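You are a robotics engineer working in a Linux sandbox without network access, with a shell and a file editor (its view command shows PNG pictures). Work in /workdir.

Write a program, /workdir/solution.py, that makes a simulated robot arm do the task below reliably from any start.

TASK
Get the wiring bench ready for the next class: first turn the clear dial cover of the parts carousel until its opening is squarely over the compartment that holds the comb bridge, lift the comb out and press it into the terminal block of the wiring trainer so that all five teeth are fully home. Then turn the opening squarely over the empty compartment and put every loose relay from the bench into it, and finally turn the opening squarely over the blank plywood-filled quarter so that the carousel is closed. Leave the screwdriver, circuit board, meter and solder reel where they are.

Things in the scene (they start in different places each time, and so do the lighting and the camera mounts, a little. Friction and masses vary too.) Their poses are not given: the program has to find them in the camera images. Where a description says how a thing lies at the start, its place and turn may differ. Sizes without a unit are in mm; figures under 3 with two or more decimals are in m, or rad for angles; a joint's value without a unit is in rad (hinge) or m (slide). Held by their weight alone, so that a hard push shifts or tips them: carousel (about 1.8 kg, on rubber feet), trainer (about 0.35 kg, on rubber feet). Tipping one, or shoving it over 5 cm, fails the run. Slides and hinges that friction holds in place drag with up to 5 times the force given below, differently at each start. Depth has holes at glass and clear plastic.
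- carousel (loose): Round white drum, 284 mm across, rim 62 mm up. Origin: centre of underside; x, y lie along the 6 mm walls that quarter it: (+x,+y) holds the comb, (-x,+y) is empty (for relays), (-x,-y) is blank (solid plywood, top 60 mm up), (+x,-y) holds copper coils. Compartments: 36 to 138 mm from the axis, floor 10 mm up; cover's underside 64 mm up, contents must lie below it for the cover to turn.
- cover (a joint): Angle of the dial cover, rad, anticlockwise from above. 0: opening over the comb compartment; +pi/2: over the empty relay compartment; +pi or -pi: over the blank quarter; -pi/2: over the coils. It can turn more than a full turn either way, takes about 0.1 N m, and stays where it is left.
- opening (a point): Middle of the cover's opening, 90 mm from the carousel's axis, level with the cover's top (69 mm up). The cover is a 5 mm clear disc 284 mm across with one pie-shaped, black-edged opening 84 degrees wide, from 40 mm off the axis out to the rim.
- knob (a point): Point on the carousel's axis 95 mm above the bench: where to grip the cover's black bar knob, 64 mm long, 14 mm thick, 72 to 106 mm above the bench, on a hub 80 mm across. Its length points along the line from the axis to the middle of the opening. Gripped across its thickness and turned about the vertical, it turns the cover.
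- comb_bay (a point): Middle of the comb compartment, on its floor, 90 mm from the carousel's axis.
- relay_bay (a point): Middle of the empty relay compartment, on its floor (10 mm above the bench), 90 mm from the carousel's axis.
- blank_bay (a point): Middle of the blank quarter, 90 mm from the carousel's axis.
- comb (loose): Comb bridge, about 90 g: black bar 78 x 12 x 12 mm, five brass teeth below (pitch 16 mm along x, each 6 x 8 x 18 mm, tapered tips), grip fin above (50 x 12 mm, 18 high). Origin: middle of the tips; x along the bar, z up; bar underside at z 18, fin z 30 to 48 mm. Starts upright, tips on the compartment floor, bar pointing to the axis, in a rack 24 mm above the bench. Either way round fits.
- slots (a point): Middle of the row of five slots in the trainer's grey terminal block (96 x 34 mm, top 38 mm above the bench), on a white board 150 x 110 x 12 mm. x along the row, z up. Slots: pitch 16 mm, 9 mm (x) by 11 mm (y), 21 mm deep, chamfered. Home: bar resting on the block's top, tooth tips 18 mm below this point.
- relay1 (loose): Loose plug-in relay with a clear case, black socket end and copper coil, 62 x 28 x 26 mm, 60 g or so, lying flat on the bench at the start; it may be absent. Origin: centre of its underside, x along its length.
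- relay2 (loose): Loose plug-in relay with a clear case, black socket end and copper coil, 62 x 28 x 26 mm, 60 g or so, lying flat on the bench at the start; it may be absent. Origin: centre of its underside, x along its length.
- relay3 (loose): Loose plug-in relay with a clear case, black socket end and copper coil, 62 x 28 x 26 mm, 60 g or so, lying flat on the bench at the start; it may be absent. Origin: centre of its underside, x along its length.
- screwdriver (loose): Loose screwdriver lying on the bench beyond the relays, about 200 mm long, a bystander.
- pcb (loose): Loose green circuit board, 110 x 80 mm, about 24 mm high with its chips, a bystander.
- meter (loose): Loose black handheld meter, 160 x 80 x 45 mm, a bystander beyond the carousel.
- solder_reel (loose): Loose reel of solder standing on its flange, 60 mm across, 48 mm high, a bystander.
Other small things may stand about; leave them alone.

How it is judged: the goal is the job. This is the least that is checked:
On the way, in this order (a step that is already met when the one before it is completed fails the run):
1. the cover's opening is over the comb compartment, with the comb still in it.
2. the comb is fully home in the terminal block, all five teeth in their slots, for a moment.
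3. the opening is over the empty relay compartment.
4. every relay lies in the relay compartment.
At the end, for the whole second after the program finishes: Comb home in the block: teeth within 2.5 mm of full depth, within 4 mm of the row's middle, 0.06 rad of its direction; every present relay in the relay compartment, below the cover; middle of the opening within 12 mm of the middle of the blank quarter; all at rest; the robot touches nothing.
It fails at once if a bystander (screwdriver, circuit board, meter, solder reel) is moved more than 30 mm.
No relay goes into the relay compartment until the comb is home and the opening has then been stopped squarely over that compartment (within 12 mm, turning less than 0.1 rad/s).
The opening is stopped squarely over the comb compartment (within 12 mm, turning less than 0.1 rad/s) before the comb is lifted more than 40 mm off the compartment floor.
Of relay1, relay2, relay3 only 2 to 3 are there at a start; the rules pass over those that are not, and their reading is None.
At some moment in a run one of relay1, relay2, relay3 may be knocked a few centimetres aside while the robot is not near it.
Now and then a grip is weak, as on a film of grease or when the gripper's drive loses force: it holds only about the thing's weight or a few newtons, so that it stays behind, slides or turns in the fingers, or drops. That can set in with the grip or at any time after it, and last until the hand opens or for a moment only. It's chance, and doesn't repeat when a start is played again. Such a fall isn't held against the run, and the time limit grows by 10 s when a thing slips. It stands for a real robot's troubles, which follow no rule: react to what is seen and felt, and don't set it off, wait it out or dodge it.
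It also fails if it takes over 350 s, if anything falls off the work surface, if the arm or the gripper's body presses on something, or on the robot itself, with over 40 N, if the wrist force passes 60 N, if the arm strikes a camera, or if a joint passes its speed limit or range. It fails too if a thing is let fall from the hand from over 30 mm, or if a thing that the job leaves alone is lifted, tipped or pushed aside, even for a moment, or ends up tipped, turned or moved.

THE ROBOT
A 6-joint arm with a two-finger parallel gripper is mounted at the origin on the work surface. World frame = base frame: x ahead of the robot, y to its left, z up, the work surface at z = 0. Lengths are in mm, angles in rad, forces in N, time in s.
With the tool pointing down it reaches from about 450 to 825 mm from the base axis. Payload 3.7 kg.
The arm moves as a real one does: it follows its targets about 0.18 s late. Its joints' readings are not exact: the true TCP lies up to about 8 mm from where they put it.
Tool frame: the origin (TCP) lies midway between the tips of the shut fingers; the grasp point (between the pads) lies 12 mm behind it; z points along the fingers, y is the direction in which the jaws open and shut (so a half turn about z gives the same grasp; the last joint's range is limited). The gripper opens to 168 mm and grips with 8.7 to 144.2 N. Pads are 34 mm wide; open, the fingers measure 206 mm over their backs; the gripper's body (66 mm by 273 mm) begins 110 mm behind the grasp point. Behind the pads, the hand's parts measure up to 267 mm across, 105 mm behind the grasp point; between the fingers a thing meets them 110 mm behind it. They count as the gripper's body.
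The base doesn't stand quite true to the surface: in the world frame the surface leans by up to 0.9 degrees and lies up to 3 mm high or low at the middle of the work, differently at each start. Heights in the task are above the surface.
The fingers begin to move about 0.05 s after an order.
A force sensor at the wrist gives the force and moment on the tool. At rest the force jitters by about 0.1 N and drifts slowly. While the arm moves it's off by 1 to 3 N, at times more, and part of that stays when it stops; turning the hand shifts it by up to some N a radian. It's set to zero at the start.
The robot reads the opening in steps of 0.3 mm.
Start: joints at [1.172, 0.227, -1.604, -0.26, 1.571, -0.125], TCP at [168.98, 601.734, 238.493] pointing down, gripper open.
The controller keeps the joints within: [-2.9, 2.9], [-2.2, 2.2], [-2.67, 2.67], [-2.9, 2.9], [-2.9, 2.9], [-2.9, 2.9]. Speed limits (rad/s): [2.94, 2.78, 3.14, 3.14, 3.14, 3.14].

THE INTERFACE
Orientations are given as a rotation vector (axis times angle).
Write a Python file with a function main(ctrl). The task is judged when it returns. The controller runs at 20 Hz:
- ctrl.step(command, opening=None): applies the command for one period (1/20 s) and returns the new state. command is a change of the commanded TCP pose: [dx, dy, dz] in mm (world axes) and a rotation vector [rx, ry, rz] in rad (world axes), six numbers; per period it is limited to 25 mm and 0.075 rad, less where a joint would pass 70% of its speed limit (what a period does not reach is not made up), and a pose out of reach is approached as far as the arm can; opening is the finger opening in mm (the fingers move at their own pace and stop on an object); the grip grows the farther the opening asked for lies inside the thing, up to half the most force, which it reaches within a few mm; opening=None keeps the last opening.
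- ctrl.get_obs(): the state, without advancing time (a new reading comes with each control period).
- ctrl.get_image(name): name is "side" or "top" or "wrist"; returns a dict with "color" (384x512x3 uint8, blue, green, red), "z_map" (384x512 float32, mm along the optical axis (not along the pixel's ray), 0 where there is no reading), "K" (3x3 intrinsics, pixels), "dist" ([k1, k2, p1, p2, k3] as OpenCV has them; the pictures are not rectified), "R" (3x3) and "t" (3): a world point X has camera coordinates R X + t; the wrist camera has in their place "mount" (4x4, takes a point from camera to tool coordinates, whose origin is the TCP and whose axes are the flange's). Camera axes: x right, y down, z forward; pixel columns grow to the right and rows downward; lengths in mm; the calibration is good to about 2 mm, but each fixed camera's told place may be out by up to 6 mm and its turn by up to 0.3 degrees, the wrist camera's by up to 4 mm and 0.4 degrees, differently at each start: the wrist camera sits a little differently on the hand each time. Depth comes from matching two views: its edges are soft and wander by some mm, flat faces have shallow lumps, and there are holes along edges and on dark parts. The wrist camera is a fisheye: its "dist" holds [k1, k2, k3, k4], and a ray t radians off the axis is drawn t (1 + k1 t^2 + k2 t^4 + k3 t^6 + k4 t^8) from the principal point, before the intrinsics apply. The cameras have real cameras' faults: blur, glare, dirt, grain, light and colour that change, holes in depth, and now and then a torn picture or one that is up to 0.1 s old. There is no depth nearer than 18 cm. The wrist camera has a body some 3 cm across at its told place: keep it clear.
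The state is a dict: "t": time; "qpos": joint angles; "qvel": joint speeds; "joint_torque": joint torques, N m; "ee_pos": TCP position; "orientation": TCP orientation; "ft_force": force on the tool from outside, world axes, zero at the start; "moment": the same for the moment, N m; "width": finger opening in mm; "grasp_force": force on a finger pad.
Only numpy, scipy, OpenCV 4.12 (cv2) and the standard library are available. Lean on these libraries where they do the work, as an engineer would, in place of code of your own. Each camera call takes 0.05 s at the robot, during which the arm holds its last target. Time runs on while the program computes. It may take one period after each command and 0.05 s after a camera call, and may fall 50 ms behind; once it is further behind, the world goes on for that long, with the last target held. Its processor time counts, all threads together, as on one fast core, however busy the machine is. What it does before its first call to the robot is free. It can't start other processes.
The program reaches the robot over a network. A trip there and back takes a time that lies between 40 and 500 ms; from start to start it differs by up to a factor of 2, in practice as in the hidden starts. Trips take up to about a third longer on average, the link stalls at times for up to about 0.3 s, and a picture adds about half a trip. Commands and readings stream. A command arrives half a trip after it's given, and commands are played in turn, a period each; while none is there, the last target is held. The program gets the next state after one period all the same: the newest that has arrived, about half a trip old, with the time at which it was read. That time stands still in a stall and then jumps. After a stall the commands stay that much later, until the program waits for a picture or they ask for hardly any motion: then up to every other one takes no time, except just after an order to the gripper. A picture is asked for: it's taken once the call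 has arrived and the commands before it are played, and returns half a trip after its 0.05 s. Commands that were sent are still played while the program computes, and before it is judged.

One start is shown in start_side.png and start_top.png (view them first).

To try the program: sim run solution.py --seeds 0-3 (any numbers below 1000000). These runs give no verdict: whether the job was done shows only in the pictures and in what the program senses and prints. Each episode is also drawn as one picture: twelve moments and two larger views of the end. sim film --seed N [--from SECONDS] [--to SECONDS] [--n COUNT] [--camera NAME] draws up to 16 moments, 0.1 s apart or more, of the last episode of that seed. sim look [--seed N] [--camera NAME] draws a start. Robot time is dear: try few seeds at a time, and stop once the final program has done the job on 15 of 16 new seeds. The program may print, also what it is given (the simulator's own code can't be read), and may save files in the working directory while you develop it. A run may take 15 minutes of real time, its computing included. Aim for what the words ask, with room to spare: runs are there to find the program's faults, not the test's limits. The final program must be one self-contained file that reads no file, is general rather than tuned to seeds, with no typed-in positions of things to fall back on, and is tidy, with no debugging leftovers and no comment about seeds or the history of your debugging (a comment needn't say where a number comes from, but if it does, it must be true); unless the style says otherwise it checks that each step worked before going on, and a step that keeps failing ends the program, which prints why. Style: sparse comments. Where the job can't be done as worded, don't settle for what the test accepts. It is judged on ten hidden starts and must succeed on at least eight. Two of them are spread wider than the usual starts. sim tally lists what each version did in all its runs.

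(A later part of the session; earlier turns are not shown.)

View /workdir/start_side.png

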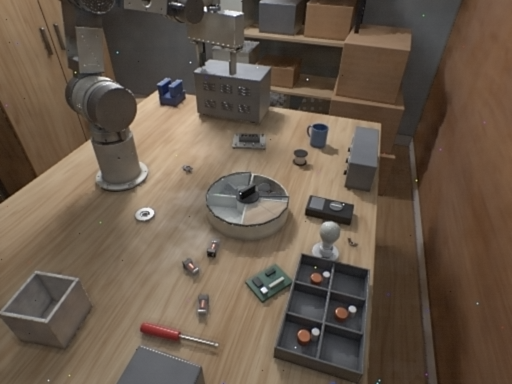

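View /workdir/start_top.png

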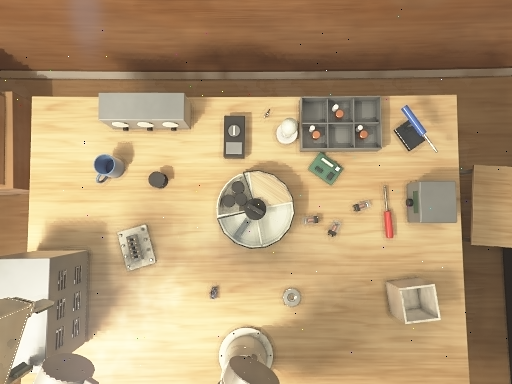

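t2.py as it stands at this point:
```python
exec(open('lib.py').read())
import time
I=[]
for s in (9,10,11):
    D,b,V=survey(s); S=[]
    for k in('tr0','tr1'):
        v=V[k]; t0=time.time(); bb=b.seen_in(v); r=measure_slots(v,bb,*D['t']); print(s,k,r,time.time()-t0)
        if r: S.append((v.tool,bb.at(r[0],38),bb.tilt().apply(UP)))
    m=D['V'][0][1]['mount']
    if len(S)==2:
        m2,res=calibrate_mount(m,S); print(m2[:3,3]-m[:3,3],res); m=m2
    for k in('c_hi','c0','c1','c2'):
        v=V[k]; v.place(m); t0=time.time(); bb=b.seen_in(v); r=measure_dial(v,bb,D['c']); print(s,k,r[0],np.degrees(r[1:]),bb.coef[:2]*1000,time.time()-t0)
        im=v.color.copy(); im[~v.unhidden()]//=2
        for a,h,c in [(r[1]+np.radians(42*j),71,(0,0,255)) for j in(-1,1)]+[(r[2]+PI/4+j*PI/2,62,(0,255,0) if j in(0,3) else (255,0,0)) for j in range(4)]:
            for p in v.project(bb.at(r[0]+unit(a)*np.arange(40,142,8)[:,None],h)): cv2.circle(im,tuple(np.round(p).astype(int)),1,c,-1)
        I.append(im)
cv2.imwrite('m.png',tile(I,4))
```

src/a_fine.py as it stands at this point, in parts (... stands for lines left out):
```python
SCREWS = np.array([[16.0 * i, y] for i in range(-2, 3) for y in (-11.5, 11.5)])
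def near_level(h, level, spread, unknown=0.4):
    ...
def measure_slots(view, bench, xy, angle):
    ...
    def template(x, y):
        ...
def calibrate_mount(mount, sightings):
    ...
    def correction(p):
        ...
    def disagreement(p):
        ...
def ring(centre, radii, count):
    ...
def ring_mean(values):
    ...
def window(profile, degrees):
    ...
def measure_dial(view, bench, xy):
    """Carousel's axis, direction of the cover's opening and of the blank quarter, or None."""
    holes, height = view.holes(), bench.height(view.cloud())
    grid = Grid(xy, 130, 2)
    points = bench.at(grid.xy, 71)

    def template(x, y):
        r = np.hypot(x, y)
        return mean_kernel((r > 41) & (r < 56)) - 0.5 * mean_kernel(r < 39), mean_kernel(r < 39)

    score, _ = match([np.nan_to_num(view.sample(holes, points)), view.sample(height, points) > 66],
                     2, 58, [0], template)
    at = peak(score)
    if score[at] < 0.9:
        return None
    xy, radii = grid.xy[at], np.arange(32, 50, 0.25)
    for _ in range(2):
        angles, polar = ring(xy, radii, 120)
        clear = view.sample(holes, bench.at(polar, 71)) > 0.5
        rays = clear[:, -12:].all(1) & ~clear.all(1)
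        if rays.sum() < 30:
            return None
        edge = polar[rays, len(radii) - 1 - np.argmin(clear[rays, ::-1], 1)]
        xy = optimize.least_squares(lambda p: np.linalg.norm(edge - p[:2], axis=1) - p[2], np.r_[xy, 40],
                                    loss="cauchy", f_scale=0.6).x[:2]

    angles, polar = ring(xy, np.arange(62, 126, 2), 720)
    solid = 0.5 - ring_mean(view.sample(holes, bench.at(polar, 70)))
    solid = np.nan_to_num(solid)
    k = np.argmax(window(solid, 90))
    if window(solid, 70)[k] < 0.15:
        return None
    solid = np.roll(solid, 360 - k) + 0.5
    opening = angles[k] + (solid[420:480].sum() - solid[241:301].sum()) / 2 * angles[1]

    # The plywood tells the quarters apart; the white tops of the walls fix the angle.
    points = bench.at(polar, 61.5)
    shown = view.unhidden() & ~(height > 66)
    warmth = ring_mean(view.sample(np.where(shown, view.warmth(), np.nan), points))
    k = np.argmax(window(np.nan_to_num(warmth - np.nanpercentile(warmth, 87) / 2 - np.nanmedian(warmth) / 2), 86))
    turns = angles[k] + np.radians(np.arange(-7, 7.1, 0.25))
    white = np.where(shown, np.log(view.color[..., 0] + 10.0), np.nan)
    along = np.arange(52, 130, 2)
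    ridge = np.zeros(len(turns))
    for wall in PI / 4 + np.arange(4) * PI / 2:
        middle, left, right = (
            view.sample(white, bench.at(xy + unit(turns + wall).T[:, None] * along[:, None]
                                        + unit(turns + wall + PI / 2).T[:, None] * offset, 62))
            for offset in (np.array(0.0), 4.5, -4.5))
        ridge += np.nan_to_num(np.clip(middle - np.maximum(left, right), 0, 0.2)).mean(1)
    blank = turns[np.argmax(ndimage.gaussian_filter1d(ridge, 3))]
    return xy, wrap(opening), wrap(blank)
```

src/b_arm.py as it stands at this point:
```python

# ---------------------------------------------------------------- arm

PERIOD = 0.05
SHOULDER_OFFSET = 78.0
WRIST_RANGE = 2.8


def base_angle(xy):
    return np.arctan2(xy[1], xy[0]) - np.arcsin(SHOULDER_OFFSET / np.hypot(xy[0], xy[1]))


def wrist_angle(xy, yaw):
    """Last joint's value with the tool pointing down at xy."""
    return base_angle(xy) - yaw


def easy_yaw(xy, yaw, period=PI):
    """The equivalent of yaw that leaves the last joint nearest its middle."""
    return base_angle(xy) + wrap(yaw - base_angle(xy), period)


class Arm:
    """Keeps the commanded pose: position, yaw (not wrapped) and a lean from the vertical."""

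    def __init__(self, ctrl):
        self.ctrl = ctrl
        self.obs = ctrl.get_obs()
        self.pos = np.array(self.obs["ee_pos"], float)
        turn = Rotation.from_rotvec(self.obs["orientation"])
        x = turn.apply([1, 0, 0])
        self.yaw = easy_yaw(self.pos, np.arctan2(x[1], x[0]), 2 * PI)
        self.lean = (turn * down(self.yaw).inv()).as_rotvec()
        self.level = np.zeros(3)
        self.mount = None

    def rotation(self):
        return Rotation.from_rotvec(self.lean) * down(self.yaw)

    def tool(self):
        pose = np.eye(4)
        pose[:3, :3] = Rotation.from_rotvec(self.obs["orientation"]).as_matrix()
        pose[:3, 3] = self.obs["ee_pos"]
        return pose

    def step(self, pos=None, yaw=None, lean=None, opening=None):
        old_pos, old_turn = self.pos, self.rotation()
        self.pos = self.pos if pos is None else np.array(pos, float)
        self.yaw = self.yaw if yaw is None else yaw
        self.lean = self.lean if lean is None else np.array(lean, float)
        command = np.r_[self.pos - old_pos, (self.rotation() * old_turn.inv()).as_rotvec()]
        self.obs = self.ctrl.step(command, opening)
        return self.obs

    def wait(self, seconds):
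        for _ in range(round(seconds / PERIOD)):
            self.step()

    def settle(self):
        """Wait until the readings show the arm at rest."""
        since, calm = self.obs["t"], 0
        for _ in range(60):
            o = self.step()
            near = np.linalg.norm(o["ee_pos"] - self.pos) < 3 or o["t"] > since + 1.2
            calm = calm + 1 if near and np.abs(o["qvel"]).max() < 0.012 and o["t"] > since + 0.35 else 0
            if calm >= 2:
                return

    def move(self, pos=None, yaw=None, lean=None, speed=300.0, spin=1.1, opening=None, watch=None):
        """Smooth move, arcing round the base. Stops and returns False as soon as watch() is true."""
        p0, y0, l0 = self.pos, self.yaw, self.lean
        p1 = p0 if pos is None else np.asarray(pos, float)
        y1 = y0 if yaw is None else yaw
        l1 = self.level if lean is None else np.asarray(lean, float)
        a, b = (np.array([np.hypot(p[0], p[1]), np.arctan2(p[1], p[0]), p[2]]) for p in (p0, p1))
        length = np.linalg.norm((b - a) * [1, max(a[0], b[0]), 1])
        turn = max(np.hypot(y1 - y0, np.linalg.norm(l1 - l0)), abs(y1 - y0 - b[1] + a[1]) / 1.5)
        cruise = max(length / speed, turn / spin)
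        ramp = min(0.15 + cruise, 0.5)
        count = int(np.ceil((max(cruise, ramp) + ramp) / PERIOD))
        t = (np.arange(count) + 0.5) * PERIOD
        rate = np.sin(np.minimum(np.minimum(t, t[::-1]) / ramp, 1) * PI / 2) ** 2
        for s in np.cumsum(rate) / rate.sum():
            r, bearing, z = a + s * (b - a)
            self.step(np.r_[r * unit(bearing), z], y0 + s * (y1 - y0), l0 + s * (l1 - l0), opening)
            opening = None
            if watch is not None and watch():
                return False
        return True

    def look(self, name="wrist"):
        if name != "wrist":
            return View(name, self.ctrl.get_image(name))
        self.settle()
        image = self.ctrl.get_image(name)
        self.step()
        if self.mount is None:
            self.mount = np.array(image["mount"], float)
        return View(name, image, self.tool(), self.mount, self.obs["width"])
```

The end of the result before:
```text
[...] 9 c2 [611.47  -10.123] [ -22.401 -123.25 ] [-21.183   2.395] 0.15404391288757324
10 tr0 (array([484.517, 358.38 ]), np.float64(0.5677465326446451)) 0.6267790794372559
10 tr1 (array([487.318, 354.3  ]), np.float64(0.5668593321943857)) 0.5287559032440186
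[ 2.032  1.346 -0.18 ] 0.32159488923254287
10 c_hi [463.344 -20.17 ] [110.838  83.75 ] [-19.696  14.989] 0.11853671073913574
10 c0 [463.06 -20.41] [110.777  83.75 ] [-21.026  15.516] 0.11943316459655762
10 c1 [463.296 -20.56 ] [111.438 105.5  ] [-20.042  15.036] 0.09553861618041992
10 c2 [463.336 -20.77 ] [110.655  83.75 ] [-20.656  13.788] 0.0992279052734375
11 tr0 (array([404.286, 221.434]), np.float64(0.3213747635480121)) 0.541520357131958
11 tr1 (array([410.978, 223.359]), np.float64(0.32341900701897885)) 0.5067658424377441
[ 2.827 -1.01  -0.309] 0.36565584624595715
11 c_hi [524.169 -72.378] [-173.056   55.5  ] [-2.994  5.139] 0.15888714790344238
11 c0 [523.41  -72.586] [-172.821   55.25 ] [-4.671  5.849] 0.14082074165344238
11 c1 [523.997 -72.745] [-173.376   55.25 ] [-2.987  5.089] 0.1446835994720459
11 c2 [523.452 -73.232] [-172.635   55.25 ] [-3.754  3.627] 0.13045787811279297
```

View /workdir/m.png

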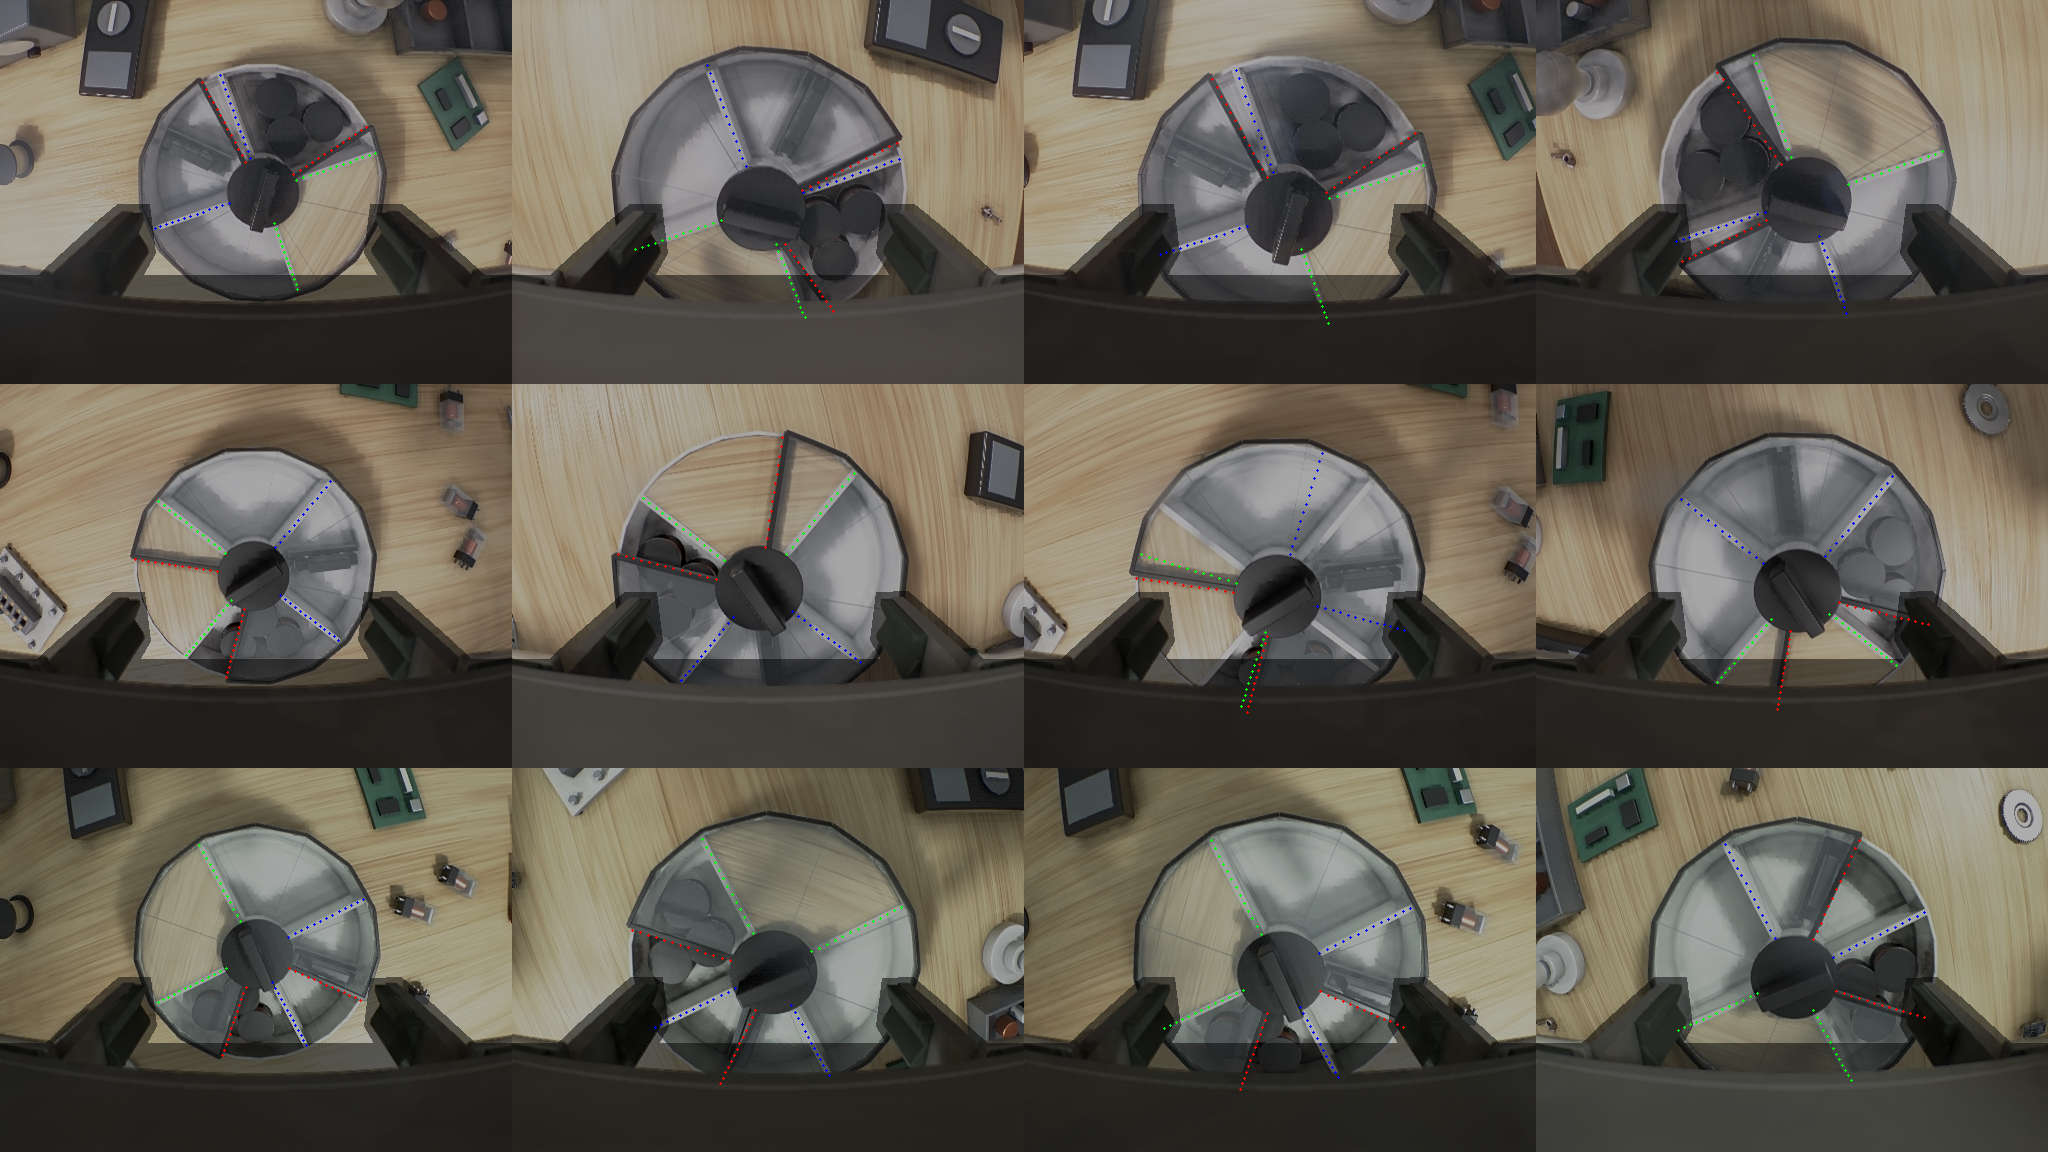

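```bash
cd /workdir; python3 - <<'E'
s=open('src/a_fine.py').read()
i=s.index("    # The plywood tells")
s=s[:i]+'''    # The plywood tells the quarters apart; the white tops of the walls fix the angle.
    shown = view.unhidden() & ~(height > 66)
    warmth = ring_mean(view.sample(np.where(shown, view.warmth(), np.nan), bench.at(polar, 61)))
    cool, warm = np.nanpercentile(warmth, [40, 92])
    wood = window(np.nan_to_num(np.clip((warmth - cool) / (warm - cool) * 4 - 1.5, -1, 1)), 86)
    white = np.where(shown, np.log(view.color[..., 0] + 10.0), np.nan)
    across = unit(angles + PI / 2).T[:, None]
    middle, left, right = (view.sample(white, bench.at(polar + across * d, 62)) for d in (0, 4.5, -4.5))
    ridge = np.nan_to_num(np.clip(middle - np.maximum(left, right), 0, 0.15)).mean(1) / 0.15
    walls = sum(np.roll(ridge, shift) for shift in (90, 270, 450, 630)) / 4
    blank = angles[np.argmax(wood + ndimage.gaussian_filter1d(walls, 1.5, mode="wrap"))]
    return xy, wrap(opening), wrap(blank)


def measure_comb(view, bench, xy, angle):
    """An upright comb near xy: middle, direction, and the height of its fin's top at each end."""
    cloud = view.cloud()
    height = np.where(view.unhidden(), bench.height(cloud), np.nan)
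    local = (bench.foot(cloud) - xy) @ rot2(angle)
    near = height[in_box(local[..., 0], local[..., 1], 44, 26) & np.isfinite(height)]
    if len(near) < 100:
        return None
    top = np.percentile(near, 88)
    grid = Grid(xy, 56, 0.8)
    fin = np.nan_to_num(view.sample(near_level(height, top, 7, 0.6), bench.at(grid.xy, top)))

    def template(x, y):
        return [mean_kernel(in_box(x, y, 50, 12)) - mean_kernel(in_box(x, y, 58, 20) & ~in_box(x, y, 50, 12))]

    score, turn = match([fin], 0.8, 32, angle + np.arange(-0.24, 0.25, 0.02), template)
    at = peak(score)
    if score[at] < 0.5:
        return None
    xy, angle = grid.xy[at], float(turn[at])
    local = (bench.foot(cloud) - xy) @ rot2(angle)
    on_fin = in_box(local[..., 0], local[..., 1], 44, 8) & (np.abs(height - top) < 9)
    if on_fin.sum() < 30:
        return None
    line = np.polyfit(local[on_fin, 0], height[on_fin], 1)
    return xy, angle, np.polyval(line, [-39, 39])


COMB_PROFILE = np.array([[-25, 30, 25, 48], [-39, 18, 39, 30]]
                        + [[16 * i - 3, 1, 16 * i + 3, 18] for i in range(-2, 3)], float)


def measure_held_comb(view):
    """Place of the tips' middle (x ahead of the TCP, z above it) and the pitch, or None.
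    Compares ranges in the plane between the jaws with those the comb's outline would give."""
    R, origin = view.tool[:3, :3], view.tool[:3, 3]
    x, y = np.meshgrid(np.arange(-52, 80, 0.6), np.arange(-3, 3.1, 1))
    cloud = (view.cloud() - origin) @ R
    eye = ((view.eye - origin) @ R)[[0, 2]] * [1, -1]
    ranges = view.sample(np.linalg.norm(cloud[..., ::2] * [1, -1] - eye, axis=-1),
                         np.dstack([x, y, 0 * x]) @ R.T + origin)
    ranges = np.ma.median(np.ma.masked_invalid(ranges), 0).filled(np.nan)
    rays = np.c_[x[0], 0 * x[0]] - eye
    rays /= np.linalg.norm(rays, axis=1)[:, None]

    def cost(p):
        start, d = (eye - p[:2]) @ rot2(p[2]), rays @ rot2(p[2])
        a, b = ((COMB_PROFILE[:, None, k:k + 2] - start) / d for k in (0, 2))
        enter, leave = np.minimum(a, b).max(2), np.maximum(a, b).min(2)
        hit = np.where(enter < leave, enter, np.inf).min(0)
        missed = np.where(ranges < np.linalg.norm(eye - p[:2]) + 4, 1.0, 0.0)
        error = np.where(np.isfinite(hit), 1 - np.exp(-np.abs(hit - ranges) / 5), missed)
        return np.where(np.isnan(ranges), 0.5, error).mean()

    starts = [np.array([dx + 35 * np.sin(a), dz - 35 * np.cos(a), a]) for dx in range(-12, 13, 4)
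              for dz in range(-12, 17, 4) for a in np.arange(-0.6, 0.61, 0.15)]
    fits = [optimize.minimize(cost, p, method="Nelder-Mead", options={
        "initial_simplex": p + np.vstack([np.zeros(3), np.diag([2, 2, 0.05])]), "xatol": 0.02, "fatol": 1e-3})
        for p in sorted(starts, key=cost)[:3]]
    best = min(fits, key=lambda fit: fit.fun)
    return best.x, best.fun


def footprints(view, bench, grid, floor):
    """Cells under something that stands on the level `floor`, whether solid or clear."""
    height = bench.height(view.cloud())
    thing = np.where(view.unhidden(), (view.holes() > 0) | (height > floor + 9), np.nan)
    return np.minimum(*(view.sample(thing, bench.at(grid.xy, floor + h)) for h in (3, 24)))


def relay_outline(x, y):
    """Clear case and black socket of a relay whose socket points along +x."""
    return in_box(x + 10.5, y, 41, 28), in_box(x - 17, y, 14, 28)


def measure_relays(view, bench, xy, half, floor=0.0):
    """Relays lying on the level `floor` around xy: (score, middle, direction of the socket)."""
    grid = Grid(xy, half + 45, 2)
    top = bench.at(grid.xy, floor + 26)
    layers = [np.nan_to_num(layer, nan=0.3) for layer in (
        footprints(view, bench, grid, floor), view.sample(view.holes(), top),
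        view.sample(near_level(bench.height(view.cloud()), floor + 26.5, 5, 0.25), top))]

    def template(x, y):
        case, socket = relay_outline(x, y)
        return (mean_kernel(case | socket) - mean_kernel(in_box(x + 3.5, y, 67, 40) & ~(case | socket)),
                0.5 * mean_kernel(case), 0.5 * mean_kernel(socket))

    score, turn = match(layers, 2, 44, np.arange(0, 2 * PI, PI / 18), template)
    score[np.abs(grid.xy - xy).max(-1) > half] = 0
    local = Grid((0, 0), 44, 1.5).xy
    kernels = template(local[..., 0], local[..., 1])
    smooth = [cv2.GaussianBlur(layer, (0, 0), 0.7) for layer in layers]

    def misfit(p):
        cells = ((local @ rot2(p[2]).T + p[:2] - grid.corner) / grid.step)[..., ::-1].T
        return -sum((ndimage.map_coordinates(layer, cells, order=1).T * k).sum()
                    for layer, k in zip(smooth, kernels))

    found = []
    while len(found) < 4 and score.max() > 1.2:
        at = peak(score)
        p = np.r_[grid.xy[at], turn[at]]
        fit = optimize.minimize(misfit, p, method="Nelder-Mead", options={
            "initial_simplex": p + np.vstack([np.zeros(3), np.diag([1.5, 1.5, 0.08])]), "xatol": 0.05, "fatol": 1e-3})
        found.append((-fit.fun, fit.x[:2], fit.x[2]))
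        away = (grid.xy - fit.x[:2]) @ rot2(fit.x[2])
        score[in_box(away[..., 0], away[..., 1], 84, 50)] = 0
    return found
'''
open('src/a_fine.py','w').write(s)
E
python3 t2.py | grep ' c'; cat > t3.py <<'E'
exec(open('lib.py').read())
import time
I=[]
def drawrelays(v,bb,R,floor=0):
    im=v.color.copy()
    for sc,c,a in R:
        for x0,x1,col in((-31,10,(0,255,0)),(10,24,(0,0,255))):
            q=np.array([[x0,-14],[x1,-14],[x1,14],[x0,14]])@rot2(a).T+c
            cv2.polylines(im,[np.round(v.project(bb.at(q,floor+26))*8).astype(np.int32)],True,col,1,cv2.LINE_AA,3)
    return im
if __name__=='__main__':
  for s in (9,10,11):
    D,b,V=survey(s)
    for k in('r0','r1','rlow'):
        v=V[k]; t0=time.time(); bb=b.seen_in(v); R=measure_relays(v,bb,v.tool[:2,3]+v.tool[:2,0]*50,150); print(s,k,[(round(a,2),b_.round(1).tolist(),round(c,2)) for a,b_,c in R],time.time()-t0)
        I.append(drawrelays(v,bb,R))
  cv2.imwrite('m.png',cv2.resize(tile(I,3),None,fx=1.3,fy=1.3))
E
python3 t3.py | sed 's/np.float64//g'
```

View /workdir/m.png

```text
9 c_hi [611.012  -9.856] [ -22.191 -123.5  ] [-20.988   2.889] 0.07274150848388672
9 c0 [611.49  -10.071] [ -22.754 -123.5  ] [-21.736   3.066] 0.08183860778808594
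9 c1 [611.212  -9.995] [ -21.983 -123.5  ] [-20.916   2.939] 0.09673595428466797
9 c2 [611.47  -10.123] [ -22.401 -123.5  ] [-21.183   2.395] 0.08709049224853516
10 c_hi [463.344 -20.17 ] [110.838  83.5  ] [-19.696  14.989] 0.1614828109741211
10 c0 [463.06 -20.41] [110.777  84.   ] [-21.026  15.516] 0.1651172637939453
10 c1 [463.296 -20.56 ] [111.438  84.   ] [-20.042  15.036] 0.13746404647827148
10 c2 [463.336 -20.77 ] [110.655  83.5  ] [-20.656  13.788] 0.1649491786956787
11 c_hi [524.169 -72.378] [-173.056   55.5  ] [-2.994  5.139] 0.12799406051635742
11 c0 [523.41  -72.586] [-172.821   55.5  ] [-4.671  5.849] 0.13252592086791992
11 c1 [523.997 -72.745] [-173.376   55.5  ] [-2.987  5.089] 0.10775041580200195
11 c2 [523.452 -73.232] [-172.635   55.   ] [-3.754  3.627] 0.0752573013305664
9 r0 [((1.63), [416.5, -431.8], (6.18))] 1.3639414310455322
9 r1 [((1.63), [416.9, -431.3], (6.17)), ((1.58), [472.3, -260.5], (1.83))] 1.678356647491455
9 rlow [((1.63), [415.9, -431.7], (6.17)), ((1.61), [471.5, -261.0], (1.82))] 2.0835907459259033
10 r0 [((1.61), [624.5, -335.4], (6.05)), ((1.59), [490.3, -321.4], (4.03)), ((1.59), [421.9, -334.0], (2.47))] 1.7875733375549316
10 r1 [((1.6), [491.6, -320.5], (4.04)), ((1.6), [422.7, -332.9], (2.46))] 1.3258731365203857
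10 rlow [((1.62), [491.1, -320.3], (4.03)), ((1.61), [422.1, -333.0], (2.46))] 1.3337006568908691
11 r0 [((1.6), [504.9, -290.6], (1.05)), ((1.63), [580.9, -361.2], (0.94))] 1.331540584564209
11 r1 [((1.63), [504.8, -290.3], (1.06)), ((1.56), [580.9, -361.2], (0.94))] 1.2296442985534668
11 rlow [((1.61), [505.1, -291.0], (1.05)), ((1.58), [581.0, -361.7], (0.92))] 1.3385815620422363
```

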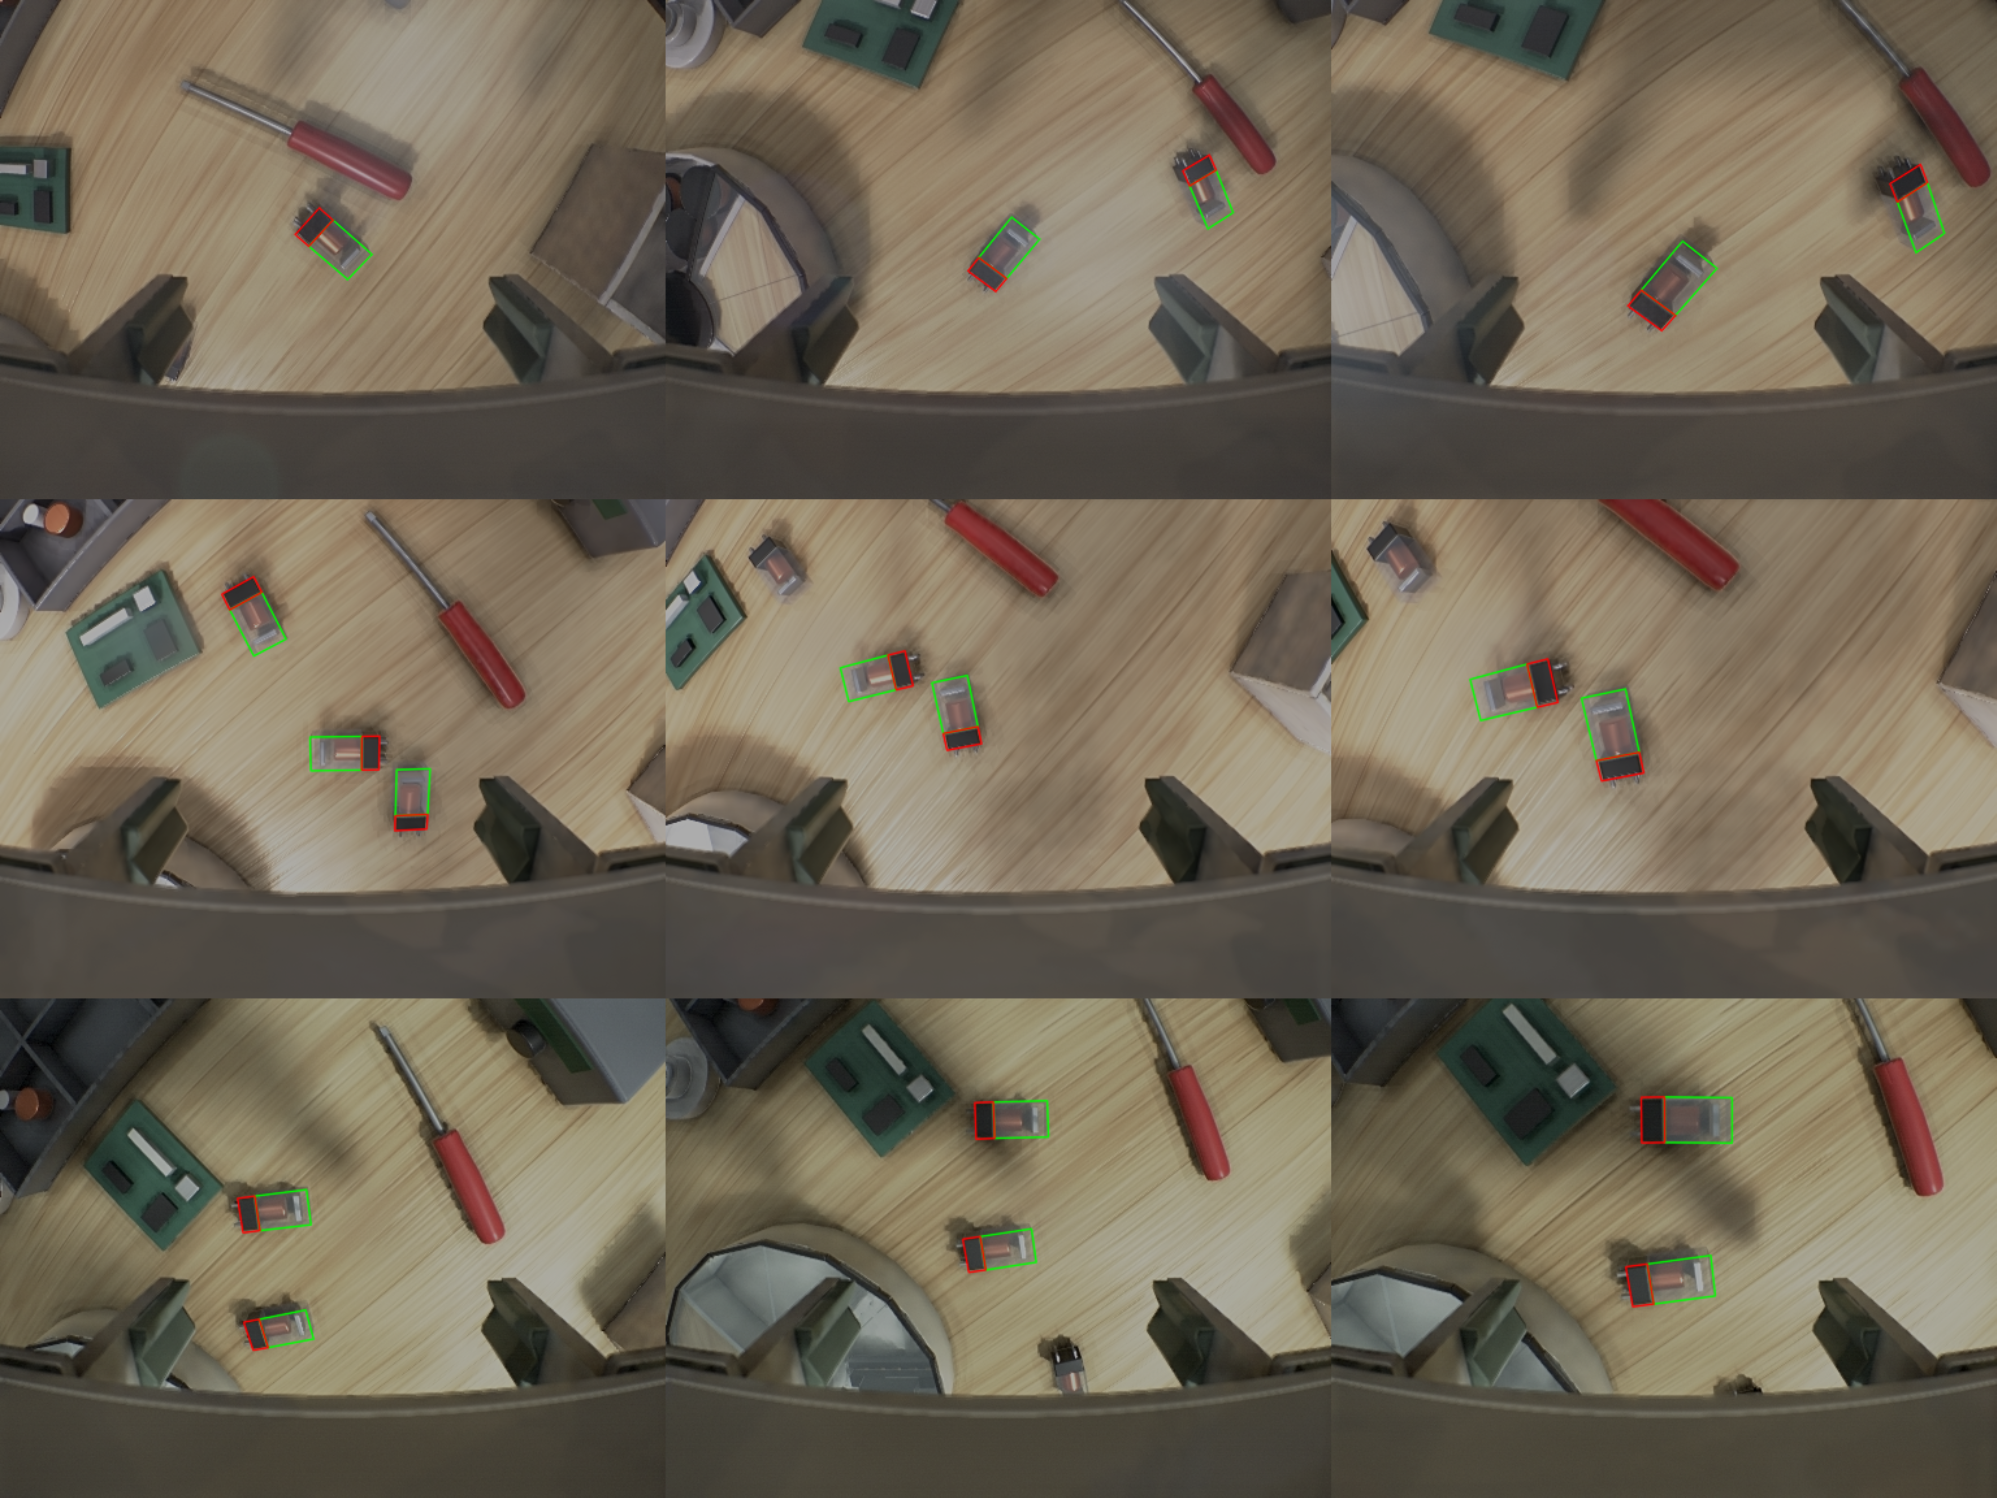

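```bash
cd /workdir; python3 - <<'E'
s=open('src/b_arm.py').read()
i=s.index("    def look(self")
s=s[:i]+'''    def force(self):
        return np.mean([self.step()["ft_force"] for _ in range(4)], 0)

    def creep(self, target, limit, lead=2.0, speed=25.0, zero=None):
        """Straight move that never runs far ahead of the readings, so that a late reading cannot
        mean a hard push. Returns False when the force against it passes the limit."""
        if zero is None:
            self.settle()
            zero = self.force()
        start = self.pos
        length = np.linalg.norm(target - start)
        way = (target - start) / max(length, 1e-9)
        sent, deadline = 0.0, self.obs["t"] + 6 + length / lead
        while self.obs["t"] < deadline:
            done = (self.obs["ee_pos"] - start) @ way
            force = self.obs["ft_force"] - zero
            push = -force @ way
            if push > limit or np.linalg.norm(force) > limit + 15:
                return False
            if sent >= length and done > length - 0.7:
                return True
            sent = min(sent + speed * PERIOD, max(sent, done + lead + max(push, 0) / STIFFNESS), length)
            self.step(start + sent * way)
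        return False

    def relax(self):
        """Command the place that the arm has actually reached."""
        self.settle()
        self.move(self.obs["ee_pos"], lean=self.lean)

    def jaws(self, opening):
        """Order an opening and wait for the fingers to stop; returns their width."""
        since, widths = self.step(opening=opening)["t"], []
        while self.obs["t"] < since + 5:
            o = self.step()
            widths.append((o["t"], o["width"]))
            recent = [w for t, w in widths if t > o["t"] - 0.25]
            if abs(o["width"] - opening) < 0.8 or (o["t"] > since + 0.9 and len(recent) > 3 and np.ptp(recent) < 0.4):
                break
        return self.obs["width"]

    def look(self, name="wrist"):
        if name != "wrist":
            return View(name, self.ctrl.get_image(name))
        self.settle()
        image = self.ctrl.get_image(name)
        self.step()
        self.adopt_reading()
        if self.mount is None:
            self.mount = np.array(image["mount"], float)
        return View(name, image, self.tool(), self.mount, self.obs["width"])
'''
s=s.replace('''        self.pos = np.array(self.obs["ee_pos"], float)
        turn = Rotation.from_rotvec(self.obs["orientation"])
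        x = turn.apply([1, 0, 0])
        self.yaw = easy_yaw(self.pos, np.arctan2(x[1], x[0]), 2 * PI)
        self.lean = (turn * down(self.yaw).inv()).as_rotvec()
        self.level = np.zeros(3)
        self.mount = None
''','''        self.level = np.zeros(3)
        self.mount = None
        self.adopt_reading()

    def adopt_reading(self):
        """Take the measured pose as the commanded one; the arm must be free and at rest."""
        self.pos = np.array(self.obs["ee_pos"], float)
        turn = Rotation.from_rotvec(self.obs["orientation"])
        lean = Rotation.align_vectors([turn.apply(UP)], [-UP])[0]
        x = (lean.inv() * turn).apply([1, 0, 0])
        guess = self.obs["qpos"][0] - self.obs["qpos"][5]
        self.yaw = guess + wrap(np.arctan2(x[1], x[0]) - guess)
        self.lean = lean.as_rotvec()
''')
s=s.replace("WRIST_RANGE = 2.8\n","WRIST_RANGE = 2.8\nSTIFFNESS = 15.0  # N per mm between commanded and reached place, roughly\n")
open('src/b_arm.py','w').write(s)
E
cat > src/c_plan.py <<'E'

# ---------------------------------------------------------------- room for the fingers

def box_distance(points, centre, length, width):
    return np.linalg.norm(np.maximum(np.abs(points - centre) - [length / 2, width / 2], 0), axis=-1)


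def box_points(length, width, spacing=6.0):
    x, y = (np.linspace(-d / 2, d / 2, int(d / spacing) + 2) for d in (length, width))
    return np.dstack(np.meshgrid(x, y)).reshape(-1, 2)


def finger_room(obstacles, xy, yaw, opening):
    """Least distance from the obstacle points to either finger."""
    local = (obstacles - xy) @ rot2(yaw)
    gaps = np.minimum(*(box_distance(local, [0, side * (opening + FINGER) / 2], PAD, FINGER) for side in (-1, 1)))
    return np.sort(np.r_[gaps, 99, 99, 99])[2]


def bay_wall_distance(points):
    """Distance to the nearest edge of an open compartment; x runs along its middle."""
    r, half = np.linalg.norm(points, axis=-1), np.radians(42)
    sides = points[..., 0] * np.sin(half) - np.abs(points[..., 1]) * np.cos(half) - 1
    return np.minimum(sides, np.minimum(r - 40, 136 - r))


def plan_place(taken, offset, turns, last):
    """Where the TCP should go in the compartment's frame with a relay held `offset` along the
    tool's x axis. `taken` holds points of what lies there. Relays go to the sides first, pointing
    at the axis. Returns the place, the turn, the room left, and whether the fingers fit between."""
    grid = Grid((90, 0), 105, 1)
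    free = np.ones((grid.n, grid.n), bool)
    cells = np.clip(np.round(taken - grid.corner).astype(int), 0, grid.n - 1)
    free[cells[:, 1], cells[:, 0]] = False
    others = ndimage.distance_transform_edt(free) - 0.5 if len(taken) else np.full(free.shape, 99.0)
    walls = bay_wall_distance(grid.xy)
    both = np.minimum(others, walls)
    margin = 55
    tcp = grid.xy[margin:-margin, margin:-margin]

    def least(field, points):
        size = grid.n - 2 * margin
        return np.min([field[j:j + size, i:i + size] for i, j in np.round(points).astype(int) + margin], 0)

    best = None
    for turn in turns:
        relay = (box_points(62, 28, 9) + [np.clip(offset, -20, 20), 0]) @ rot2(turn).T
        hand = box_points(PAD, RELEASE + 2 * FINGER, 9) @ rot2(turn).T
        room = np.minimum(least(both, relay), least(walls, hand))
        score = (np.minimum(room, 7 if last else 3.0) + 0.05 * room + (not last) * 0.06 * np.abs(tcp[..., 1])
                 - min(4 * abs(wrap(turn, PI)), 1.5))
        at = peak(score)
        if best is None or score[at] > best[0]:
            best = score[at], tcp[at], turn, room[at], least(others, hand)[at] > 2.5
    return best[1:]
E
cat > src/d_job.py <<'E'

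# ---------------------------------------------------------------- the job

TRAVEL = 150.0  # TCP height that clears the knob, also with the comb in hand
COMB_GRIP = 28.0  # fingertips above the comb's tips
RELAY_GRIP = 13.0  # fingertips above a relay's underside
RELEASE = 33.0  # opening that frees a relay
BLANK, RELAY_BAY, COMB_BAY = 0.0, -PI / 2, PI  # directions, counted from the blank quarter


class Job:
    def __init__(self, ctrl):
        self.arm = Arm(ctrl)
        top, side = self.arm.look("top"), self.arm.look("side")
        self.bench = self.far_bench = Bench.fit(top.cloud()[::3, ::3])
        self.axis = spot_carousel(top, self.bench)
        self.slots, self.row = spot_trainer(top, self.bench)
        self.leads = [(score, xy) for score, xy in spot_relays(top, side, self.bench)
                      if np.linalg.norm(xy - self.axis) > 150]
        self.opening = self.blank = None

    def say(self, text):
        print(f"{self.arm.obs['t']:6.1f} s  {text}")

    def go(self, xy, height, yaw=None, **options):
        return self.arm.move(self.bench.at(xy, height), yaw, **options)

    def here(self):
        return self.bench.foot(self.arm.pos)

    def height(self):
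        return self.bench.height(self.arm.pos)

    def rise(self, height, **options):
        return self.height() > height - 1 or self.go(self.here(), height, **options)

    def travel(self, xy, height, yaw, **options):
        """Move at a height that clears the knob if the way passes it, then go down."""
        way = np.linspace(self.here(), xy, 20)
        past_knob = np.linalg.norm(way - self.axis, axis=1).min() < 130
        over = max(height, TRAVEL - 10 if past_knob else 110)
        return (self.rise(over, **options) and self.go(xy, over, yaw, **options)
                and (over == height or self.go(xy, height, **options)))

    def look(self):
        view = self.arm.look()
        self.bench = self.bench.seen_in(view)
        self.arm.level = self.bench.tilt().as_rotvec()
        return view

    def look_at(self, xy, height, yaw, back=60.0, **options):
        """Look from `back` short of the place, which puts the camera nearly over it."""
        stand = xy - back * unit(yaw)
        stand *= max(1, 410 / np.linalg.norm(stand))
        self.travel(stand, height, yaw, **options)
        return self.look()

    # ---- camera

    def calibrate(self):
        arm = self.arm
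        arm.move(arm.pos + 60 * UP)
        middle = base_angle(self.slots)
        arm.move(np.r_[self.slots, arm.pos[2]], middle - 1.5)
        for _ in range(3):
            sightings = []
            for turn in (-1.5, 0, 1.5):
                arm.move(self.far_bench.at(self.slots if turn < 0 else self.here(), 125) if turn < 0 else None,
                         middle + turn, lean=arm.lean)
                view = self.look()
                found = measure_slots(view, self.bench, self.slots, self.row)
                if found:
                    self.slots, self.row = found
                    sightings.append((view.tool, self.bench.at(self.slots, 38), self.bench.tilt().apply(UP)))
            if len(sightings) >= 2:
                mount, misfit = calibrate_mount(arm.mount, sightings)
                self.say(f"camera calibrated from {len(sightings)} views, misfit {misfit:.2f} mm")
                if misfit < 0.8:
                    arm.mount = mount
                    return self.calibrate_height()
        raise Failure("the wrist camera could not be calibrated on the terminal block")

    def calibrate_height(self):
        """Touch the terminal block to learn how far the fingertips are from the camera."""
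        arm = self.arm
        self.find_slots(self.look())
        self.go(self.slots, 48, opening=0)
        arm.jaws(0)
        if arm.creep(self.bench.at(self.slots, 30), 3, lead=1.0):
            raise Failure("the fingertips did not find the terminal block")
        error = self.bench.height(arm.obs["ee_pos"]) - 39
        self.rise(110)
        arm.mount[2, 3] -= np.clip(error, -6, 6)
        self.say(f"camera height corrected by {error:.1f} mm")

    def find_slots(self, view):
        for _ in range(3):
            found = measure_slots(view, self.bench, self.slots, self.row)
            if found:
                self.slots, self.row = found
                return view
            view = self.look()
        raise Failure("the slots are not visible")

    # ---- cover

    def read_dial(self):
        yaw = base_angle(self.axis) - np.clip(wrist_angle(self.here(), self.arm.yaw), -1.6, 1.6)
        for attempt in range(4):
            view = self.look_at(self.axis, 195, yaw, back=45, opening=110)
            found = measure_dial(view, self.bench, self.axis)
            if found and (self.blank is None or abs(wrap(found[2] - self.blank)) < 0.2):
                self.axis, self.opening, self.blank = found
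                return view
            yaw = base_angle(self.axis) + 0.8 * (attempt - 1)
        raise Failure("the carousel's dial cannot be read")

    def turn_cover(self, bay, name):
        arm = self.arm
        for _ in range(6):
            self.read_dial()
            turn = wrap(self.blank + bay - self.opening)
            self.say(f"opening is {np.degrees(turn):.1f} degrees from the {name}")
            if abs(turn) < np.radians(1.3):
                return
            yaw = easy_yaw(self.axis, self.opening + turn / 2) - turn / 2
            if abs(wrist_angle(self.axis, yaw)) > WRIST_RANGE:
                yaw = easy_yaw(self.axis, self.opening)
            end = base_angle(self.axis) - np.clip(wrist_angle(self.axis, yaw + turn), -WRIST_RANGE, WRIST_RANGE)
            self.go(self.axis, 125, yaw, opening=36)
            self.go(self.axis, 83, speed=100)
            arm.settle()
            zero = arm.force()
            if 9 < arm.jaws(4) < 19:
                self.twist(end, zero)
            arm.jaws(36)
            self.rise(125)
        raise Failure(f"the cover does not stop over the {name}")

    def twist(self, end, zero):
        """Turn the knob, yielding to sideways force so that the carousel is not dragged."""
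        arm = self.arm
        start = arm.yaw
        count = int((0.5 + abs(end - start) / 0.6) / PERIOD)
        for s in np.r_[np.zeros(6), np.linspace(0, 1, count), np.ones(8)]:
            force = (arm.obs["ft_force"] - zero) * [1, 1, 0]
            give = np.sign(force) * np.clip(np.abs(force) - 1.5, 0, 10) * 0.012
            arm.step(arm.pos + give, start + (end - start) * (1 - np.cos(PI * s)) / 2)
        arm.settle()

    # ---- comb

    def fit_comb(self):
        arm = self.arm
        angle = self.blank + COMB_BAY
        xy = self.axis + 88 * unit(angle)
        yaw = easy_yaw(xy, angle)
        view = self.look_at(xy, 130, yaw, opening=70)
        xy, angle, ends = measure_comb(view, self.bench, xy, angle)
        self.say(f"comb {xy} {np.degrees(wrap(angle-yaw,PI))} {ends} {(xy-self.axis)@rot2(self.blank+PI)}")
        self.go(xy, 90, easy_yaw(xy, angle), opening=30)
        self.go(xy, ends.mean() - 48 + COMB_GRIP, speed=80)
        arm.settle()
        self.say(f"width {arm.jaws(2)} {arm.obs['grasp_force']}")
        self.rise(70, speed=50)
        self.say(f"held {measure_held_comb(self.look())}")
        yaw = easy_yaw(self.slots, self.row)
        view = self.find_slots(self.look_at(self.slots, 112, yaw, back=75, speed=200))
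        (x, z, pitch), cost = measure_held_comb(view)
        self.say(f"held {x, z, pitch, cost} {arm.obs['width']}")
        yaw = easy_yaw(self.slots, self.row)
        xy = self.slots - x * unit(yaw)
        self.go(xy, 38 - z + 25, yaw)
        self.go(xy, 38 - z + 4, speed=80)
        self.look()
        ok = arm.creep(self.bench.at(xy, 38 - z - 24), 30, lead=1.5)
        self.say(f"insert {ok} {self.bench.height(arm.obs['ee_pos']) + z - 38} {arm.obs['ft_force']}")
        arm.relax()
        arm.jaws(30)
        self.rise(110)
        view = self.look_at(self.slots, 110, yaw, opening=70)
        self.say(f"home {measure_comb(view, self.bench, self.slots, self.row)} {self.slots}")

    # ---- relays

    def bay_contents(self):
        angle = self.blank + RELAY_BAY
        middle = self.axis + 90 * unit(angle)
        view = self.look_at(middle, 150, easy_yaw(middle, angle), back=85, opening=90)
        relays = [r for r in measure_relays(view, self.bench, middle, 60, 10)
                  if bay_wall_distance((r[1] - self.axis) @ rot2(angle)) > 5]
        self.say(f"bay {[(round(s,2), (xy-self.axis)@rot2(angle), round(np.degrees(wrap(a-angle,PI)),1)) for s,xy,a in relays]}")
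        points = [box_points(62, 28, 1) @ rot2(a).T + xy for _, xy, a in relays]
        return (np.vstack(points + [np.zeros((0, 2))]) - self.axis) @ rot2(angle), len(relays)

    def stow_relays(self):
        arm = self.arm
        leads = [xy for score, xy in self.leads if score > 1.2]
        taken, count = self.bay_contents()
        for n, lead in enumerate(leads):
            angle = self.blank + RELAY_BAY
            bay_yaw = easy_yaw(self.axis + 90 * unit(angle), angle)
            view = self.look_at(lead, 120, base_angle(lead), opening=90)
            relays = measure_relays(view, self.bench, lead, 80)
            _, xy, a = min(relays, key=lambda r: np.linalg.norm(r[1] - lead))
            yaw = easy_yaw(xy, a)
            offset = -5 * np.cos(bay_yaw - angle)
            self.go(xy - offset * unit(yaw), 70, yaw, opening=42)
            self.go(xy - offset * unit(yaw), RELAY_GRIP, speed=80)
            arm.settle()
            self.say(f"relay width {arm.jaws(15)} {arm.obs['grasp_force']} {offset} {np.cos(a-yaw)}")
            self.rise(40, speed=60)
            turns = [t for t in np.radians(np.arange(-180, 180, 6))
                     if abs(wrap(base_angle(self.axis + 90 * unit(angle)) - angle - t)) < 2.6]
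            spot, turn, room, deep = plan_place(taken, offset, turns, n == len(leads) - 1)
            self.say(f"place {spot} {np.degrees(turn)} {room} {deep}")
            xy = self.axis + spot @ rot2(angle).T
            self.travel(xy, 95, easy_yaw(xy, angle + turn, 2 * PI), speed=200)
            self.look()
            ok = arm.creep(self.bench.at(xy, 10 + RELAY_GRIP - 3 if deep else 34), 5, lead=3)
            self.say(f"down {ok} {self.bench.height(arm.obs['ee_pos'])} {arm.obs['ft_force']}")
            arm.relax()
            arm.jaws(RELEASE)
            self.rise(90, speed=100)
            taken, count = self.bay_contents()

    def run(self):
        self.calibrate()
        self.turn_cover(COMB_BAY, "comb compartment")
        self.fit_comb()
        self.turn_cover(RELAY_BAY, "relay compartment")
        self.stow_relays()
        self.turn_cover(BLANK, "blank quarter")
        self.say("done")


def main(ctrl):
    try:
        Job(ctrl).run()
    except Failure as reason:
        print("stopped:", reason)
E
cat > harness.txt <<'E'

import pickle, traceback
np.set_printoptions(precision=2,suppress=True,legacy='1.25')
_main=main
def main(ctrl):
    V=[];LOG=[]
    _look,_step=Arm.look,Arm.step
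    def look(self,name='wrist'):
        v=_look(self,name); V.append((self.obs['t'],name,dict(vars(v)))); return v
    def step(self,*a,**k):
        o=_step(self,*a,**k); LOG.append(np.r_[o['t'],o['ee_pos'],self.pos,o['ft_force'],o['moment'],o['width'],o['grasp_force'],self.yaw,o['qpos']]); return o
    Arm.look,Arm.step=look,step
    B=[]
    _jl=Job.look
    def jl(self):
        v=_jl(self); V[-1][2]['job']=dict(bench=self.bench.coef,**{k:getattr(self,k,None) for k in('axis','blank','slots','row')}); return v
    Job.look=jl
    try: _main(ctrl)
    except Exception: print(traceback.format_exc())
    finally:
        f='d/r_%d.pkl'%int(V[0][2]['color'].sum())
        pickle.dump(dict(V=V,LOG=np.array(LOG)),open(f,'wb')); print('FILE',f)
E
cat > run.sh <<'E'
#!/bin/bash
# usage: run.sh seeds [extra.txt]
cd /workdir; cat src/*.py > solution.py; cat solution.py harness.txt $2 > dev.py
sim run dev.py --seeds $1 > o.txt; python3 - <<'P'
import re,os
t=open('o.txt').read()
for blk in re.split(r'(?m)^(?=seed \d+:)',t):
    m=re.match(r'seed (\d+):',blk); f=re.search(r'FILE (\S+)',blk)
    if m and f: os.rename(f[1],f'd/run{m[1]}.pkl')
print(re.sub(r'.*FILE.*\n','',t))
P
E
chmod +x run.sh; cat >> lib.py <<'E'
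def load(s):
    D=pickle.load(open(f'd/run{s}.pkl','rb')); V=[]
    for t,n,d in D['V']:
        v=View.__new__(View); v.__dict__.update(d); v.t=t
        if 'job' in d: v.b=Bench(d['job']['bench'])
        V.append(v)
    return V,D['LOG']
def sheet(s,t0=0,t1=999,depth=False,n=5,f='m.png'):
    V,_=load(s); I=[]
    for i,v in enumerate(V):
        if t0<=v.t<=t1 and v.name=='wrist':
            im=v.color.copy(); cv2.putText(im,f'{i} t={v.t:.1f}',(5,375),0,0.7,(0,255,255),2); I.append(im)
            if depth: I.append(hcol(v,v.b))
    im=tile(I,n); k=min(1,2000/im.shape[1]); cv2.imwrite(f,cv2.resize(im,None,fx=k,fy=k,interpolation=cv2.INTER_AREA))
E
time ./run.sh 1
```

```text
seed 1: stopped at 71.12 s: the force at the wrist passed 60 N (71.12 s, 2.38 s of it while the program computed)
  peaks (forces smoothed over 0.04 s; joint_speed as a share of its limit): {'wrist_N': 60.39, 'joint_speed': 0.36}
  printed:
      14.6 s  camera calibrated from 3 views, misfit 0.14 mm
      24.3 s  camera height corrected by -1.3 mm
      28.3 s  opening is 103.8 degrees from the comb compartment
      41.6 s  opening is -0.4 degrees from the comb compartment
      46.6 s  comb [607.58 -49.95] -1.1459194781828093 [58.73 58.23] [90.41  0.76]
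      50.3 s  width 11.665999999999999 72.10016548633575
      52.5 s  held (array([ -0.08, -27.45,  -0.  ]), 0.1724046000083808)
      58.8 s  held (-0.030520486008205592, -27.545830041052845, 0.003945515536867859, 0.056622136767992964) 11.665999999999999
      70.9 s  insert False -17.63363352497055 [-12.06  -7.06  31.1 ]
seed 1 drawn, picture: /workdir/pics/film_19_1.png
1 run


real	1m44.865s
user	0m0.090s
sys	0m0.034s
```

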